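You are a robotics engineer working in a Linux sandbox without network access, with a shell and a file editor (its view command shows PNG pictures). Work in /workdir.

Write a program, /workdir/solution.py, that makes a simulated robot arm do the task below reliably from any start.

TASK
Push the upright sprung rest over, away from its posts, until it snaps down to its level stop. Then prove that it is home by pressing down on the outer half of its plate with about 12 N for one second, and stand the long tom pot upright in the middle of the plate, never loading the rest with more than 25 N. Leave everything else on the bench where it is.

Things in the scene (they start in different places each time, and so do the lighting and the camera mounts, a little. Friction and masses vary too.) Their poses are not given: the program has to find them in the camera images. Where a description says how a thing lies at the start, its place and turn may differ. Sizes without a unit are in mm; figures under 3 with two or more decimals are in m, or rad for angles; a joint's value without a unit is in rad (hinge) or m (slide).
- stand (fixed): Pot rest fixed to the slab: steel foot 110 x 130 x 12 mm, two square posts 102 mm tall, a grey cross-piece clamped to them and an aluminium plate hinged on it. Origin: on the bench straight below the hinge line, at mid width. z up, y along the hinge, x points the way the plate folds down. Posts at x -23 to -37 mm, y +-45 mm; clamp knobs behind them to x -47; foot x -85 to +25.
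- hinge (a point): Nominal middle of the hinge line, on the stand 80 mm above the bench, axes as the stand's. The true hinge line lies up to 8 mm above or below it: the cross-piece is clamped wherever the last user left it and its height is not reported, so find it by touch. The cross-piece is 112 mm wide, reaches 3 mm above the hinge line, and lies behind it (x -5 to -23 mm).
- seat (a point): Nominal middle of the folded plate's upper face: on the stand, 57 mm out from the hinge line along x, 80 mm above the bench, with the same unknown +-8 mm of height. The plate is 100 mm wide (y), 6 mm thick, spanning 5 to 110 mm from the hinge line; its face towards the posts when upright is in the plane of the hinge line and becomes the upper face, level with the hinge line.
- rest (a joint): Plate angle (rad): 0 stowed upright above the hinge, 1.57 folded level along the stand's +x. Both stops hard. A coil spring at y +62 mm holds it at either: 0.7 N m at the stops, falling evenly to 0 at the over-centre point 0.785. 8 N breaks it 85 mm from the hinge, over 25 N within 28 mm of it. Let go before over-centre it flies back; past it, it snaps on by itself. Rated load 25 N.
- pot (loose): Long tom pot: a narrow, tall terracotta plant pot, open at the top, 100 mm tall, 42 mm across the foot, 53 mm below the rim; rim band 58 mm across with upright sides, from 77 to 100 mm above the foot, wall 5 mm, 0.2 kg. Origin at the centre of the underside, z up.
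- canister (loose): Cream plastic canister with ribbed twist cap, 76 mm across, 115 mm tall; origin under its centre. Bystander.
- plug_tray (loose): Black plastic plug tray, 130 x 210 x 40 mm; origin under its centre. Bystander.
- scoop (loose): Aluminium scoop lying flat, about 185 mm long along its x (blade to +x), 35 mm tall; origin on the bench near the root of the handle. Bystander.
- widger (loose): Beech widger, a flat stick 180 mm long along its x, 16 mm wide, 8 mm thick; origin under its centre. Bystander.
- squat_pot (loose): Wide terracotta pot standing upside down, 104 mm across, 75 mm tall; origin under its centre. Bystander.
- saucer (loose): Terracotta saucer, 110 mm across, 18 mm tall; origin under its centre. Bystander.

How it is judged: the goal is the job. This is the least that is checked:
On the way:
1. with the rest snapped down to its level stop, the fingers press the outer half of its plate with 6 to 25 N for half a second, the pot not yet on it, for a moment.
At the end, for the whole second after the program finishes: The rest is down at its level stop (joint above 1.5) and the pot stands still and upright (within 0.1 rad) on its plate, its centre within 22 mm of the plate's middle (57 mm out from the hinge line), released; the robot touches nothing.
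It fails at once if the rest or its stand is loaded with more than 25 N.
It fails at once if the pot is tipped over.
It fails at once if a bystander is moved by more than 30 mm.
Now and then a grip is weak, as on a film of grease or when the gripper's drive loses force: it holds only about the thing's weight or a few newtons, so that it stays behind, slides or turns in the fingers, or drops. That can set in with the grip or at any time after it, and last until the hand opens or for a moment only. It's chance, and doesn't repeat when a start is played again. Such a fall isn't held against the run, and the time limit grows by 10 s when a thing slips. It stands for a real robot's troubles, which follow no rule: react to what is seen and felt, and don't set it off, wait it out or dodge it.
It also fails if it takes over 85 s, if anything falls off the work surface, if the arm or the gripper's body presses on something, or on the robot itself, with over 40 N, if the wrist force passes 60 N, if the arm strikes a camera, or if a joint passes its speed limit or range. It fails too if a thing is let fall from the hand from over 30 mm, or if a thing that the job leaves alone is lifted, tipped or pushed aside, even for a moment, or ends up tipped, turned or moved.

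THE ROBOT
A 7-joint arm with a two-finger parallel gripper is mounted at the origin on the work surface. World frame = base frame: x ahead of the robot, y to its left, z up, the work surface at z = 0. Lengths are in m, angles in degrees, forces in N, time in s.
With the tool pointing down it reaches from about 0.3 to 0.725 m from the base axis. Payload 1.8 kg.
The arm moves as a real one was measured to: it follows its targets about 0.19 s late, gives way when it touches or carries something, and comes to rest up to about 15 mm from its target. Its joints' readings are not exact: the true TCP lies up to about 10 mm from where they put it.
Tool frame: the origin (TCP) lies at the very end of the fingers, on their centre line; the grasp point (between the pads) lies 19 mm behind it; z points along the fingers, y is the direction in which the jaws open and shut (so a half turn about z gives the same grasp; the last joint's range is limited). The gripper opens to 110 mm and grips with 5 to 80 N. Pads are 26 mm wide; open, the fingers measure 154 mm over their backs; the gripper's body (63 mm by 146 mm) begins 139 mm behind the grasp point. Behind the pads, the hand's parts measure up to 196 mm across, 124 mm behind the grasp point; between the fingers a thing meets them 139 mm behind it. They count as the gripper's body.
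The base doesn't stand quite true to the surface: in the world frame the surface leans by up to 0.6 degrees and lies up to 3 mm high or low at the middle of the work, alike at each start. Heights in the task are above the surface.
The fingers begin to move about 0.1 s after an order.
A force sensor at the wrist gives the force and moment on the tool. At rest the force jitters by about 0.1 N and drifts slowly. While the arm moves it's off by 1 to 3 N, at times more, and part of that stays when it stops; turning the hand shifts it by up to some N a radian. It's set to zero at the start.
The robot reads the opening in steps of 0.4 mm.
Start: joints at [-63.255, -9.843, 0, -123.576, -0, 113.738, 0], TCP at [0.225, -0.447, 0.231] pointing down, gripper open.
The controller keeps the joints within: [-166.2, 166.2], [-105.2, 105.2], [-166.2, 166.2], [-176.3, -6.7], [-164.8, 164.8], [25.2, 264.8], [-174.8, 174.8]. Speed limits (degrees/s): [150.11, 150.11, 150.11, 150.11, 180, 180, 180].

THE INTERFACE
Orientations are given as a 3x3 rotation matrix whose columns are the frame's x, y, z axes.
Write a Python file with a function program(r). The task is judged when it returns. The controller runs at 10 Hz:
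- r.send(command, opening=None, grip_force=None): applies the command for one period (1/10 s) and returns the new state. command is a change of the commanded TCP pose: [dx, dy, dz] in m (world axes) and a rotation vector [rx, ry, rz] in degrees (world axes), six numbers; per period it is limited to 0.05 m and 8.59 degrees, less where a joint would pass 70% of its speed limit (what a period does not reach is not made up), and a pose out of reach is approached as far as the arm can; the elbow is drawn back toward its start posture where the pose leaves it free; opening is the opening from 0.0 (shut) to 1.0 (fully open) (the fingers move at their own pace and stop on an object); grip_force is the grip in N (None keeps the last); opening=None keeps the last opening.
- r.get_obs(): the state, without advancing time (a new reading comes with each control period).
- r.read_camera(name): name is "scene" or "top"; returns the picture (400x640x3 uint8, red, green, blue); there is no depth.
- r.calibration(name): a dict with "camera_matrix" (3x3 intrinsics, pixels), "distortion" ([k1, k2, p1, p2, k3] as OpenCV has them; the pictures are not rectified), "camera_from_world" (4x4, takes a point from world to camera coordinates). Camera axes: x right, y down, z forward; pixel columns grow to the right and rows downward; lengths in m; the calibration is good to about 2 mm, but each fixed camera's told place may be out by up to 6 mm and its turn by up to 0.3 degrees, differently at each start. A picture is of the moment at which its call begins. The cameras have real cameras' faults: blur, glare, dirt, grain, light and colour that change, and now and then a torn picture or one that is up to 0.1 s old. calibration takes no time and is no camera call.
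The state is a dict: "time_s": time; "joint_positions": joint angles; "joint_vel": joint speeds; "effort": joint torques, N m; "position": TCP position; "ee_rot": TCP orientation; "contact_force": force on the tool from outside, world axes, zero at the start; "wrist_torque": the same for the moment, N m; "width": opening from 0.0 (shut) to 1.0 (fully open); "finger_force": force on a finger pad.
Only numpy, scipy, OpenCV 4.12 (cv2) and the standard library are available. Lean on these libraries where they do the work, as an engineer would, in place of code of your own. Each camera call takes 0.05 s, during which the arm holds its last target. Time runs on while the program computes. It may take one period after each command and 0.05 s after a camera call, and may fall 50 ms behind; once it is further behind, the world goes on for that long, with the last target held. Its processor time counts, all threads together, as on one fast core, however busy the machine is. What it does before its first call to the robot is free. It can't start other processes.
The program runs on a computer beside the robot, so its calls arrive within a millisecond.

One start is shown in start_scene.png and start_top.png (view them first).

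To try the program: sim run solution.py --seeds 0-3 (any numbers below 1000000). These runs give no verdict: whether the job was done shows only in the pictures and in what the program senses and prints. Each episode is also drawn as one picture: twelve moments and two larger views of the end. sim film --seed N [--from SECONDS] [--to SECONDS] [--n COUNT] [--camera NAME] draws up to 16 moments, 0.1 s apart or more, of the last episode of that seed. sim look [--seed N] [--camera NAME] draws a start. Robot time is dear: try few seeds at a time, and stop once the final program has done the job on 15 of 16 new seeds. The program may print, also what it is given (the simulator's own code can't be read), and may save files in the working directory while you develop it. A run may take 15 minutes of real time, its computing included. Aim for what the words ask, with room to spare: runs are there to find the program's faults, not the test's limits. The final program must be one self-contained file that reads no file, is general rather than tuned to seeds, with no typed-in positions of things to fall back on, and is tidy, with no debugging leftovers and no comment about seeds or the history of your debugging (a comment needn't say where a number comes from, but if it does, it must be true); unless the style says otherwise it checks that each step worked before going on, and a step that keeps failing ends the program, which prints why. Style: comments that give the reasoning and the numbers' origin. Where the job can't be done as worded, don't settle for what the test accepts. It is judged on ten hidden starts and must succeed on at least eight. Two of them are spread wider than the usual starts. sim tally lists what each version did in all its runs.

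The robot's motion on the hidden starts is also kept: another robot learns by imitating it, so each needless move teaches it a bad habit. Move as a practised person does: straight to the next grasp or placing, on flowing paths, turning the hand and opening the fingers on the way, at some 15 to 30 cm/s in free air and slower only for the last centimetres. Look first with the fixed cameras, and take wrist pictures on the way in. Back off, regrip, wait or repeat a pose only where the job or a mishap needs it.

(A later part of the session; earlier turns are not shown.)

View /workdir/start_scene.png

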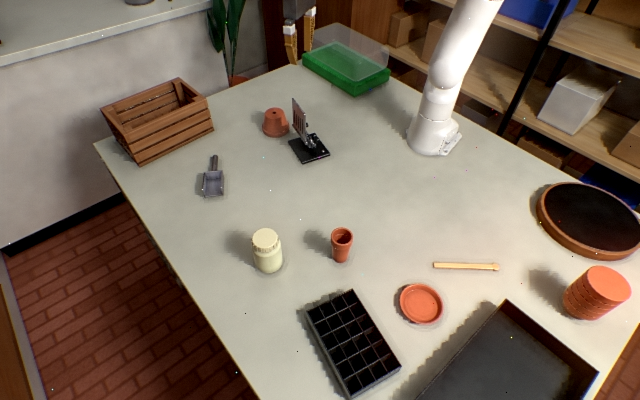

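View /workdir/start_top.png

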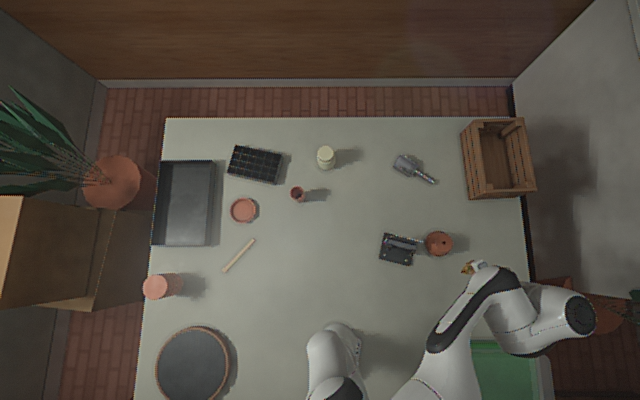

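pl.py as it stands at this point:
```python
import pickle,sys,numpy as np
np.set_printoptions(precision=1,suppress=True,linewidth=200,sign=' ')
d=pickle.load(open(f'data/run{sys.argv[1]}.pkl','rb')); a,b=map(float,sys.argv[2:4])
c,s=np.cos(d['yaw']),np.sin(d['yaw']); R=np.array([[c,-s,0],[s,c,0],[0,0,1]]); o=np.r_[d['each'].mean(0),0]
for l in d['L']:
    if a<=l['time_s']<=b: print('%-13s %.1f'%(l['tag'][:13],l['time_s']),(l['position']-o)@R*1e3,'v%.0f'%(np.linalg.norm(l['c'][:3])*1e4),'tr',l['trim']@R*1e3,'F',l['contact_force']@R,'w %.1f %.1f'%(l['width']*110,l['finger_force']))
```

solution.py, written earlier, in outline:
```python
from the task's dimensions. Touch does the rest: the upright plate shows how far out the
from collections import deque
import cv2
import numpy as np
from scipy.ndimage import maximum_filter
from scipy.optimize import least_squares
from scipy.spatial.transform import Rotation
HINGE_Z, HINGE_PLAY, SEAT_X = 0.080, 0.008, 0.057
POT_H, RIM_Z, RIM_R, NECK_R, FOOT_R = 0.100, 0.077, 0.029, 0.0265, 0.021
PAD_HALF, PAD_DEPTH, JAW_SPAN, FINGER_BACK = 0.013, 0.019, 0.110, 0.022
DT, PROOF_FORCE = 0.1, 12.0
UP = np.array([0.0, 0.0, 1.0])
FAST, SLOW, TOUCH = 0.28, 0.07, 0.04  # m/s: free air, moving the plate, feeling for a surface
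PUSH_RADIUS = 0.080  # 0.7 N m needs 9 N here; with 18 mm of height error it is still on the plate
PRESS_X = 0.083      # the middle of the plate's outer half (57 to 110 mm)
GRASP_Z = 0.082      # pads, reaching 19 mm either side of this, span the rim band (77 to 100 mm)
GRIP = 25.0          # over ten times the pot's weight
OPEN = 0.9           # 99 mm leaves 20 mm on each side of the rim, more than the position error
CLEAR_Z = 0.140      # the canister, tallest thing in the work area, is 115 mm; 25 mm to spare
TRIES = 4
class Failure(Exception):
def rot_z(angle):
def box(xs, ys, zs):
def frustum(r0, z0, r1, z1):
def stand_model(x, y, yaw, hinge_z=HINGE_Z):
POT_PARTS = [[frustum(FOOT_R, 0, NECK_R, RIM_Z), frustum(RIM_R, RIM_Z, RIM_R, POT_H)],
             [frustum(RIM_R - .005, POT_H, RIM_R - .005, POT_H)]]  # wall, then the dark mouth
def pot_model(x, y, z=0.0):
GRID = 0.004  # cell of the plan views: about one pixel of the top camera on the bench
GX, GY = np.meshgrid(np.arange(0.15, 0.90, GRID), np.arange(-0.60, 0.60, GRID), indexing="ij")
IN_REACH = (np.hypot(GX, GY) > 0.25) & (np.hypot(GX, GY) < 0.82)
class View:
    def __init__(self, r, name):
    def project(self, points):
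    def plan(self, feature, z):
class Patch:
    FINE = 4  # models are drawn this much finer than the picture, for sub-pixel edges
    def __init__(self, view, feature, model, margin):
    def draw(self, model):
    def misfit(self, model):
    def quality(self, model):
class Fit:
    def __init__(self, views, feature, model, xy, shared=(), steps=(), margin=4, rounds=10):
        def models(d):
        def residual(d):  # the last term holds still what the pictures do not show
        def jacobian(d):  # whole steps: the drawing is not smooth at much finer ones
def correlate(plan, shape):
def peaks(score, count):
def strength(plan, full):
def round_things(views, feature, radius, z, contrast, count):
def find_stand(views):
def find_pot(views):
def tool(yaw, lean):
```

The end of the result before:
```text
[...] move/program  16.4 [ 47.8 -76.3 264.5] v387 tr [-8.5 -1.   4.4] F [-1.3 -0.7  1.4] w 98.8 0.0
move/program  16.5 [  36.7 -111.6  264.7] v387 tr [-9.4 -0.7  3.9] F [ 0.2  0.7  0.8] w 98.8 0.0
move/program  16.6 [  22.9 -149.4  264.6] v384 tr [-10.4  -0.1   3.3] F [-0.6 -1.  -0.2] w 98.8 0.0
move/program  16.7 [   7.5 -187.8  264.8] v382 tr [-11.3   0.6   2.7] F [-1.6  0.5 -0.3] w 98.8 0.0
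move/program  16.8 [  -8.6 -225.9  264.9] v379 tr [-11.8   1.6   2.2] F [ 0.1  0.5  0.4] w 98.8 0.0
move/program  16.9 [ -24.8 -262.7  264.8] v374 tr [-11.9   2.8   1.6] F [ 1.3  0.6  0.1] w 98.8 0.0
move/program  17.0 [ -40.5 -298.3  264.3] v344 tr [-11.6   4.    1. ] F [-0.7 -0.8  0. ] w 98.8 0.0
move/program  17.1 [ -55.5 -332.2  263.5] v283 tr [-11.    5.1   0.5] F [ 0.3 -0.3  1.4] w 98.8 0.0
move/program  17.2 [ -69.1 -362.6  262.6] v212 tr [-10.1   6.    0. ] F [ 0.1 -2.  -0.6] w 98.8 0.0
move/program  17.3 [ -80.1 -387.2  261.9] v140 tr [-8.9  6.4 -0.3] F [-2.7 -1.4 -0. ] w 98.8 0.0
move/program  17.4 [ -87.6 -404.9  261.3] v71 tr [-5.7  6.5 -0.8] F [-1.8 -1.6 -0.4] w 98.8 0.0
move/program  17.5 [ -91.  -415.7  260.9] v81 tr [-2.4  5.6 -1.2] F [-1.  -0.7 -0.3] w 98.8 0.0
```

```bash
cd /workdir; cat > ev.py <<'E'
import pickle,sys
from solution import *
np.set_printoptions(precision=1,suppress=True,linewidth=200,sign=' ')
class F:
    def __init__(s,d,I): s.d=d; s.I=list(I)
    def calibration(s,n): return s.d['cal'][n]
    def read_camera(s,n): return s.I.pop(0)[2]
def crop(v,img,p,H):
    c=v.project(p).astype(int); return cv2.resize(cv2.getRectSubPix(img,(2*H,2*H),(float(c[0]),float(c[1]))),(300,300),interpolation=cv2.INTER_CUBIC)[...,::-1]
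T=[]
for s in sys.argv[1:]:
    d=pickle.load(open(f'data/run{s}.pkl','rb')); f=F(d,d['I'][-6:]); V=[View(f,n) for n in('scene','top')]
    R=rot_z(d['yaw']); out=[]
    for i,v in enumerate(V):
        seat=d['each'][i]+SEAT_X*R[:2,0]; m=lambda x,y:pot_model(x,y,d['seat_z'])
        p=Fit([v],'red',m,seat,margin=8); p=Fit([v],'red',m,p.xy); out.append(((p.xy-seat)@R[:2,:2]*1e3,round(float(p.quality),2)))
        T.append(crop(v,d['I'][-4+3*i][2],np.r_[seat,.1],[40,26][i]))
    L=[l for l in d['L'] if l['tag'].startswith('yield')]
    G=[l for l in d['L'] if l['tag'].startswith('pick')]
    print(s,out,'arm at place',((L[-1]['position']-np.r_[d['each'].mean(0),0]-d['shift'])@R*1e3-[57,0,0]) if L else '','at grasp',(G[-1]['position']-G[-1]['want'])@R*1e3 if G else '')
while len(T)%6: T.append(T[0]*0)
cv2.imwrite('e.png',np.vstack([np.hstack(T[i:i+6]) for i in range(0,len(T),6)]))
E
python3 ev.py 0 1 2 3; python3 pl.py 1 9 17.3 | cut -c1-130
```

View /workdir/e.png

```text
0 [(array([ 0.2,  4.4]), 0.92), (array([-0.6,  2.5]), 0.73)] arm at place [   6.4    1.   149.9] at grasp [ 4.8 -0.6  0.9]
1 [(array([  8.9,  20. ]), 0.91), (array([  4.5,  15.9]), 0.92)] arm at place [  3.7  -0.3 139.4] at grasp [ 5.9 -3.6  0.1]
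2 [(array([-6.2,  0.5]), 0.83), (array([-7. ,  1.6]), 0.92)] arm at place [  1.4  -0.2 143.4] at grasp [ 4.7  0.2  0.2]
3 [(array([ 5.1,  2.8]), 0.91), (array([ 2.4,  0.1]), 0.93)] arm at place [  4.3  -2.  139.6] at grasp [ 5.6 -0.2  1.2]
move/pick     9.1 [80.8 -2.3 72.2] v57 tr [ 6.6 -2.6 -4.7] F [-3.   2.5  9.8] w 0.4 4.8
move/pick     9.2 [80.9 -2.4 72.5] v124 tr [ 6.  -1.9 -9.3] F [-2.9  2.4  6.8] w 0.4 3.3
move/pick     9.3 [81.2 -2.6 73.3] v223 tr [  5.8  -1.6 -10.7] F [ 0.3  0.8 -0.3] w 0.4 0.0
move/pick     9.4 [83.6 -3.9 77.8] v247 tr [  5.5  -1.3 -11. ] F [-0.6  0.5 -1.8] w 0.4 0.0
move/pick     9.5 [85.9 -4.5 91.4] v256 tr [ 4.9 -0.8 -9.9] F [ 0.3  0.4 -2.3] w 0.4 0.0
move/pick     9.6 [ 88.4  -1.1 113.3] v258 tr [ 4.1 -0.3 -7.5] F [ 0.4  0.3  1.5] w 0.4 0.0
move/pick     9.7 [  92.2   10.5  136.4] v263 tr [ 3.   0.2 -4.7] F [ 0.1 -2.2  1.2] w 26.4 0.0
move/pick     9.8 [  98.7   31.5  154.1] v282 tr [ 1.8  0.9 -2.3] F [-0.  -1.8  3.5] w 66.0 0.0
move/pick     9.9 [ 106.3   60.1  162.6] v283 tr [ 0.3  1.8 -1.1] F [ 0.7 -0.7  1.9] w 94.3 0.0
move/pick     10.0 [ 111.5   92.5  163.9] v278 tr [-1.6  2.4 -0.8] F [ 1.4  1.2 -0.3] w 98.5 0.0
move/pick     10.1 [ 113.8  124.8  162.3] v272 tr [-3.6  2.3 -0.7] F [ 2.3  0.2 -0.3] w 98.8 0.0
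move/pick     10.2 [ 114.8  154.9  160.6] v266 tr [-5.2  1.6 -0.4] F [ 0.6  1.6  1.8] w 98.8 0.0
move/pick     10.3 [ 115.7  183.   160. ] v263 tr [-6.3  0.6  0.2] F [ 1.5 -1.2  0.4] w 98.8 0.0
move/pick     10.4 [ 117.1  209.8  160.6] v263 tr [-7.  -0.6  0.8] F [ 0.9 -0.2  0.1] w 98.8 0.0
move/pick     10.5 [ 119.5  236.2  161.8] v264 tr [-7.3 -1.7  1.3] F [ 1.4 -0.9  0.1] w 98.8 0.0
move/pick     10.6 [ 122.7  262.7  162.9] v265 tr [-7.3 -2.8  1.7] F [ 1.3  1.1 -0.1] w 98.8 0.0
move/pick     10.7 [ 125.3  289.5  163.3] v245 tr [-7.  -3.7  1.9] F [-0.6 -0.6  0.4] w 98.8 0.0
move/pick     10.8 [ 126.7  315.9  163.5] v226 tr [-6.5 -4.7  2.1] F [ 1.4  3.  -0.7] w 98.8 0.0
move/pick     10.9 [ 127.9  339.7  163. ] v229 tr [-5.6 -5.5  2.3] F [-0.6  1.4  0.5] w 98.8 0.0
move/pick     11.0 [ 130.8  358.   157.2] v209 tr [-4.3 -6.2  2.5] F [ 0.4  1.5  2.6] w 98.8 0.0
move/pick     11.1 [ 134.2  368.3  142.6] v147 tr [-2.9 -6.6  2.3] F [-1.3  2.1  2.8] w 98.8 0.0
move/pick     11.2 [ 136.   370.7  122.3] v143 tr [ 0.3 -7.   0.1] F [ 0.   1.9  0.5] w 98.8 0.0
move/pick     11.3 [ 137.7  368.1  102.4] v145 tr [ 3.  -7.8 -2.3] F [ 0.7  1.7 -0.2] w 98.8 0.0
move/pick     11.4 [ 140.2  364.5   85.5] v109 tr [ 5.3 -7.7 -3. ] F [ 0.5  0.1  0.2] w 98.8 0.0
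move/pick     11.5 [ 142.5  362.4   71.6] v32 tr [ 6.7 -6.5 -2.2] F [ 0.7  0.3 -1.2] w 98.8 0.0
settle/pick   11.6 [ 143.5  362.4   61.8] v24 tr [ 7.5 -4.8 -0.8] F [ 0.2  0.6 -0.9] w 98.8 0.0
settle/pick   11.7 [ 143.7  363.7   57.5] v23 tr [ 8.  -3.   0.6] F [-0.1 -0.  -1.1] w 98.8 0.0
settle/pick   11.8 [ 144.4  365.8   57.8] v22 tr [ 8.4 -1.6  2.2] F [ 0.5  0.5 -0.5] w 98.8 0.0
settle/pick   11.9 [ 146.6  367.8   59.7] v17 tr [ 8.6 -0.8  3.8] F [ 0.1  1.   0.6] w 98.8 0.0
settle/pick   12.0 [ 148.8  369.1   61.5] v11 tr [ 8.1 -0.7  4.7] F [ 0.5 -0.1  0.1] w 98.8 0.0
settle/pick   12.1 [ 150.3  369.5   62.7] v12 tr [ 7.  -0.9  5.2] F [ 0.7  0.4 -0.3] w 98.8 0.0
settle/pick   12.2 [ 150.7  369.1   62.9] v16 tr [ 5.4 -1.3  5.3] F [ 0.4  0.6  0.2] w 98.8 0.0
settle/pick   12.3 [ 150.6  368.3   62.8] v17 tr [ 3.7 -1.5  5.3] F [ 0.4  0.5 -0. ] w 98.8 0.0
pick/run      12.4 [ 150.7  367.5   62.7] v17 tr [ 2.1 -1.5  5.4] F [ 0.4  0.3 -0.1] w 98.8 0.0
pick/run      12.5 [ 150.6  366.8   62.6] v0 tr [ 2.1 -1.5  5.4] F [ 0.2  0.6  0.3] w 83.0 0.0
pick/run      12.6 [ 150.7  366.1   62.7] v0 tr [ 2.1 -1.5  5.4] F [ 0.8 -0.5  1. ] w 65.3 0.5
pick/run      12.7 [ 150.9  364.8   63.1] v0 tr [ 2.1 -1.5  5.4] F [ 0.5  0.4 -1. ] w 54.7 24.9
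move/place    12.8 [ 150.8  364.9   63. ] v37 tr [ 2.1 -1.5  5.4] F [ 0.4  0.3  0.2] w 54.7 24.9
move/place    12.9 [ 150.9  364.9   63.2] v102 tr [ 0.3 -0.5  5.4] F [ 0.5  0.4 -2. ] w 54.7 24.9
move/place    13.0 [ 151.4  365.4   64.6] v170 tr [-1.4  0.5  5.3] F [ 0.7 -0.2 -3. ] w 54.7 24.8
move/place    13.1 [ 150.7  366.    70.7] v240 tr [-2.2  0.8  5.5] F [ 0.7  1.6 -4.3] w 54.7 24.8
move/place    13.2 [ 148.6  366.6   84.9] v283 tr [-2.8  1.1  6.3] F [ 0.8  1.5 -3.6] w 52.4 25.0
move/place    13.3 [ 147.4  366.5  108.3] v271 tr [-3.3  1.3  7.3] F [ 1.7  1.4 -3.9] w 52.4 25.0
move/place    13.4 [ 147.   365.9  138.1] v255 tr [-3.6  1.5  8.4] F [ 0.7  2.1 -3.7] w 52.4 25.0
move/place    13.5 [ 145.9  362.9  169. ] v247 tr [-3.8  1.8  9.2] F [-1.   1.1 -1.2] w 52.4 25.0
move/place    13.6 [ 143.1  353.4  194.6] v246 tr [-3.9  2.4  9.4] F [-0.8  2.5 -0.3] w 52.4 25.0
move/place    13.7 [ 138.7  335.8  210.3] v267 tr [-4.   3.   9.3] F [ 0.5  0.8 -1. ] w 52.4 25.0
move/place    13.8 [ 134.6  310.7  216.4] v274 tr [-4.1  3.2  8.7] F [-0.   0.7 -0.1] w 52.4 25.0
move/place    13.9 [ 128.7  281.2  215.1] v273 tr [-4.5  3.6  7.8] F [ 1.4 -1.2 -1.4] w 52.4 25.0
move/place    14.0 [ 120.2  251.3  210.9] v270 tr [-5.   4.3  6.9] F [ 0.7  0.9 -1.6] w 52.4 25.0
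move/place    14.1 [ 110.9  223.   207.3] v266 tr [-5.3  5.4  6.6] F [ 1.7 -0.6 -2.8] w 52.4 25.0
move/place    14.2 [ 101.9  196.7  205.5] v263 tr [-5.2  6.6  6.7] F [ 2.4 -1.2 -0.9] w 52.4 25.0
move/place    14.3 [  93.7  171.6  205.5] v263 tr [-4.9  7.9  7. ] F [-0.2  0.4 -1.6] w 52.4 25.0
move/place    14.4 [  86.1  147.   206.3] v264 tr [-4.3  8.9  7.3] F [ 0.5  0.4 -0.7] w 52.4 25.0
move/place    14.5 [  77.8  122.6  206.8] v267 tr [-3.7  9.7  7.5] F [ 0.3  1.9 -3.4] w 52.4 25.0
move/place    14.6 [  68.5   98.4  206.9] v265 tr [-2.9 10.2  7.7] F [ 0.4  1.9 -2.9] w 52.4 25.0
move/place    14.7 [  58.7   74.5  207.7] v225 tr [-1.8 10.4  7.8] F [ 0.2  0.1 -2.6] w 52.4 25.0
move/place    14.8 [  50.7   51.2  209. ] v208 tr [-0.3 10.2  7.9] F [ 0.7 -1.  -2.3] w 52.4 25.0
move/place    14.9 [  44.3   30.9  207.8] v202 tr [ 1.4  9.7  7.8] F [ 0.2 -1.2  0.6] w 52.4 25.0
move/place    15.0 [  41.    15.9  199.7] v143 tr [ 3.2  8.9  7.7] F [-0.7 -1.5 -0.2] w 52.4 25.0
move/place    15.1 [  41.6    7.9  185.3] v94 tr [ 7.3  6.2  7. ] F [-0.  -1.2 -1.4] w 52.4 25.0
place/run     15.2 [  44.8    5.5  169.5] v73 tr [ 10.7   3.9   5. ] F [ 0.1 -0.4 -3.9] w 52.4 25.0
place/run     15.3 [  48.6    6.2  156.3] v63 tr [ 13.1   2.2   3.4] F [ 0.6  1.5 -3.7] w 52.4 25.0
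place/run     15.4 [  52.1    6.8  147.6] v44 tr [ 14.4   0.4   3.7] F [ 1.1 -0.2 -2.9] w 52.4 25.0
place/run     15.5 [  54.7    5.9  142.8] v31 tr [14.6 -1.7  5.3] F [ 0.5  0.3 -2.5] w 52.4 25.0
place/run     15.6 [  56.2    3.9  140.5] v28 tr [14.1 -3.4  7.2] F [ 0.2  0.4 -3. ] w 52.4 25.0
place/run     15.7 [  56.6    1.5  139.3] v30 tr [13.1 -4.6  8.6] F [-0.1  1.7  0.3] w 52.4 25.0
yield_to/plac 15.8 [ 56.6  -0.3 139.4] v64 tr [12.  -5.1  9.1] F [ 0.2  0.9 -1.6] w 52.4 25.0
place/run     15.9 [ 57.1  -1.3 139.9] v0 tr [12.  -5.1  9.1] F [-0.1  0.4 -2.5] w 52.4 25.0
place/run     16.0 [ 59.3  -1.9 141.8] v0 tr [12.  -5.1  9.1] F [ 0.2  0.2 -0. ] w 63.8 0.0
place/run     16.1 [ 62.1  -2.3 144.4] v0 tr [12.  -5.1  9.1] F [-0.  -0.1 -0.2] w 89.4 0.0
move/place    16.2 [ 63.7  -2.3 145.7] v31 tr [12.  -5.1  9.1] F [ 0.2  0.9  0.1] w 97.7 0.0
move/place    16.3 [ 64.6  -2.3 146.5] v73 tr [ 9.9 -4.   6.9] F [ 0.3  0.8 -0.4] w 98.8 0.0
move/place    16.4 [ 66.1  -3.  148.2] v131 tr [ 7.5 -2.8  4.4] F [ 0.5  0.5 -0.4] w 98.8 0.0
move/place    16.5 [ 67.3  -3.7 152.6] v191 tr [ 6.3 -2.3  3.6] F [-0.1  0.4 -1.5] w 98.8 0.0
move/place    16.6 [ 67.2  -3.3 163. ] v151 tr [ 5.  -1.6  3.3] F [ 0.1  0.5 -1.7] w 98.8 0.0
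move/place    16.7 [ 67.   -2.7 179.3] v96 tr [ 3.8 -1.1  3.7] F [ 0.9  0.3  0.6] w 98.8 0.0
move/place    16.8 [ 66.4  -1.9 196.6] v60 tr [ 0.7  0.2  5.6] F [ 0.6  1.   0.5] w 98.8 0.0
settle/place  16.9 [ 65.   -0.7 209.6] v34 tr [-2.3  1.2  7. ] F [ 0.7  0.4  1.4] w 98.8 0.0
settle/place  17.0 [  62.9    0.5  216.7] v26 tr [-4.8  1.9  7.2] F [-0.3  0.7  1.5] w 98.8 0.0
settle/place  17.1 [  61.5    0.8  219.2] v22 tr [-6.7  2.2  6.1] F [ 0.2  0.5  0.3] w 98.8 0.0
settle/place  17.2 [  60.6    0.8  218.7] v23 tr [-8.2  2.4  4.4] F [ 0.8  0.8  0.1] w 98.8 0.0
settle/place  17.3 [  58.7    1.2  216.4] v20 tr [-9.4  2.6  2.7] F [ 0.6 -0.  -0.1] w 98.8 0.0
```

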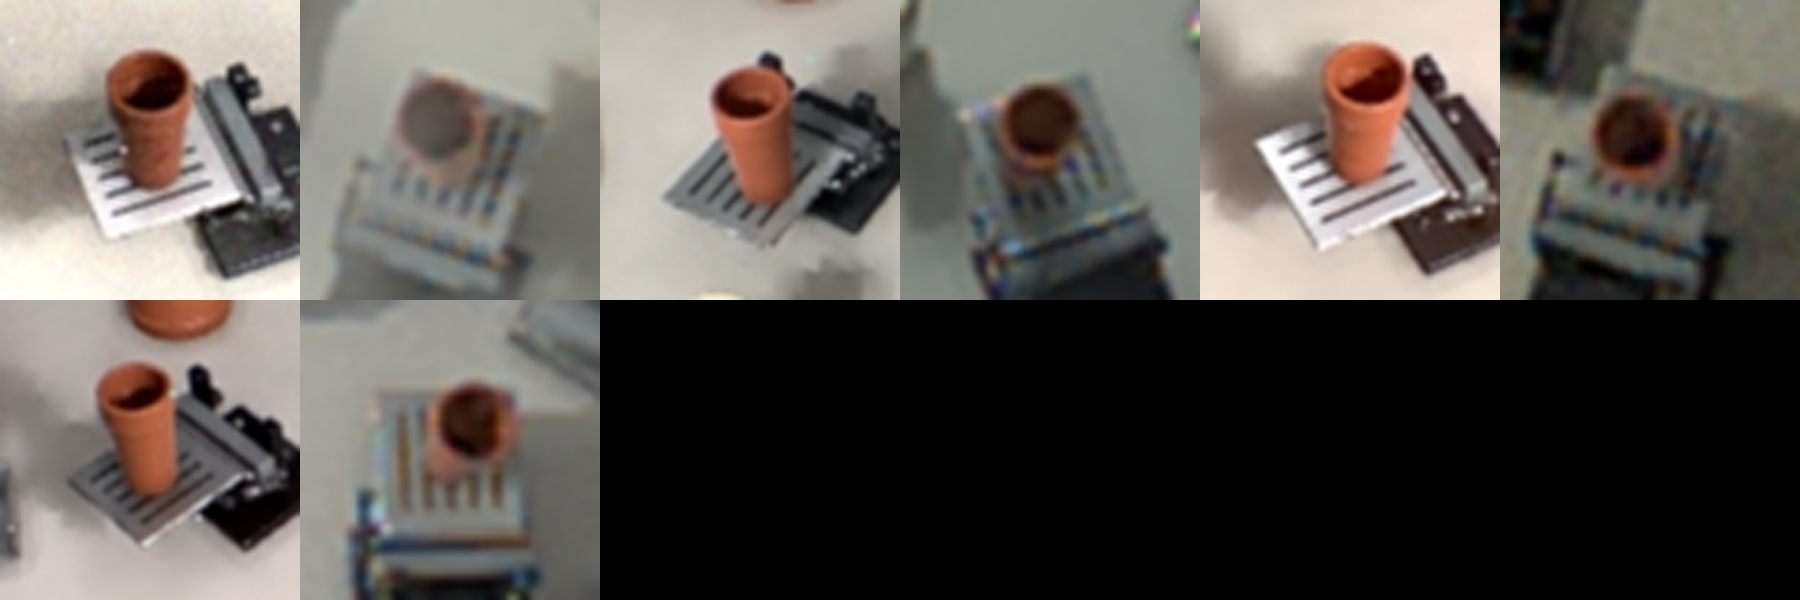

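```bash
cd /workdir; cat > idn.py <<'E'
import pickle,numpy as np,sys
from scipy.spatial.transform import Rotation as Ro
np.set_printoptions(precision=3,suppress=True,linewidth=200)
DH=[(0,.333,0),(0,0,-90),(0,.316,90),(.0825,0,90),(-.0825,.384,-90),(0,0,90),(.088,0,90)]
def jac(q,L):
    p=np.zeros(3);R=np.eye(3);P=[];Z=[]
    for (a,d,al),t in zip(DH,q):
        p=p+a*R[:,0];R=R@Ro.from_euler('XZ',[al,t],degrees=True).as_matrix();p=p+d*R[:,2];P.append(p);Z.append(R[:,2])
    e=p+L*R[:,2];Z=np.array(Z)
    return np.vstack([np.cross(Z,e-np.array(P)).T,Z.T]),e
rows=[]
for s in sys.argv[1:]:
    L=pickle.load(open(f'data/run{s}.pkl','rb'))['L']
    C=np.cumsum([l['c'][:3] for l in L],0)+[.225,-.447,.231]
    for k in range(8,len(L)):
        l=L[k]
        if np.linalg.norm(l['contact_force'])>3.5 or 0.1<l['finger_force']<10 or l['time_s']-L[k-4]['time_s']>.41: continue
        J,e=jac(l['joint_positions'],.349); Jf,_=jac(l['joint_positions'],.107)
        rows.append((l['position']-C[k],[C[k-i]-C[k-i-1] for i in range(6)],J,Jf,np.radians(l['joint_vel']),l['finger_force']>10,e-l['position'],np.radians(L[k-1]['joint_vel'])))
print('fk',np.mean([r[6] for r in rows],0),np.std([r[6] for r in rows],0),len(rows))
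y=np.concatenate([r[0] for r in rows])
def run(name,f):
    A=np.vstack([np.c_[np.array(r[1]).T,f(r)] for r in rows]); x=np.linalg.lstsq(A,y,rcond=None)[0]
    print(name,(y-A@x).reshape(-1,3).std(0)*1e3,x)
sg=lambda r:np.tanh(r[4]/.01)
w=lambda r:[0,0,r[5]*1e-3]
run('lag',lambda r:w(r))
run('diag',lambda r:np.c_[w(r),r[2][:3]*sg(r)*1e-3])
def C(r,Jk): return r[2][:3]@np.linalg.inv(Jk.T@np.diag([750,750,750,15,15,15])@Jk+np.diag([40,30,50,25,35,25,10]))
run('droid flange',lambda r:np.c_[w(r),C(r,r[3])*sg(r)])
run('droid tcp',lambda r:np.c_[w(r),C(r,r[2])*sg(r)])
run('droid flange+visc',lambda r:np.c_[w(r),C(r,r[3])*sg(r),C(r,r[3])*r[4]])
run('diag+visc',lambda r:np.c_[w(r),r[2][:3]*sg(r)*1e-3,r[2][:3]*r[4]])
E
python3 idn.py 0 1 2 3; python3 -c "
import pickle,numpy as np,cv2
L,I,*_=pickle.load(open('data/exp1.pkl','rb'))
cv2.imwrite('b.png',np.hstack([cv2.resize(I[k][1][y:y+90,x:x+70,::-1],None,fx=8,fy=8,interpolation=cv2.INTER_CUBIC) for k,y,x in((0,50,245),(3,115,220),(4,160,305))]))"
```

View /workdir/b.png

```text
fk [-0.    -0.    -0.001] [0. 0. 0.] 450
lag [7.589 4.927 2.74 ] [-1.009 -0.664 -0.534  0.002  0.087  0.159 -5.916]
diag [4.194 3.641 3.542] [ -1.089  -0.616  -0.598  -0.018   0.093   0.087  -4.798   9.685  -2.336   6.673  -7.237  -2.988 -14.079  -0.   ]
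droid flange [3.211 2.761 2.951] [-1.014 -0.579 -0.463  0.018  0.084  0.133 -6.042  1.417 -2.886 -0.18  -2.889 -0.786 -0.458 -1.166]
droid tcp [3.739 2.826 3.121] [-1.059 -0.565 -0.481  0.015  0.104  0.138 -6.352  1.612 -2.154  0.932 -3.868 -3.208 -1.218  0.224]
droid flange+visc [2.544 1.937 2.414] [-0.982 -0.566 -0.393  0.054  0.096  0.128 -5.949  0.707 -1.203 -0.854 -1.983 -0.846 -0.533 -0.961 -4.036 -9.484  0.731 -5.944 -1.419 -0.198  8.366]
diag+visc [3.338 2.35  3.523] [ -1.114  -0.409  -0.226   0.078   0.263  -0.133  -4.499   1.088   1.309  -0.759  -4.804 -16.06  -11.172  -0.     -0.022  -0.09   -0.025  -0.086   0.026  -0.101   0.   ]
```

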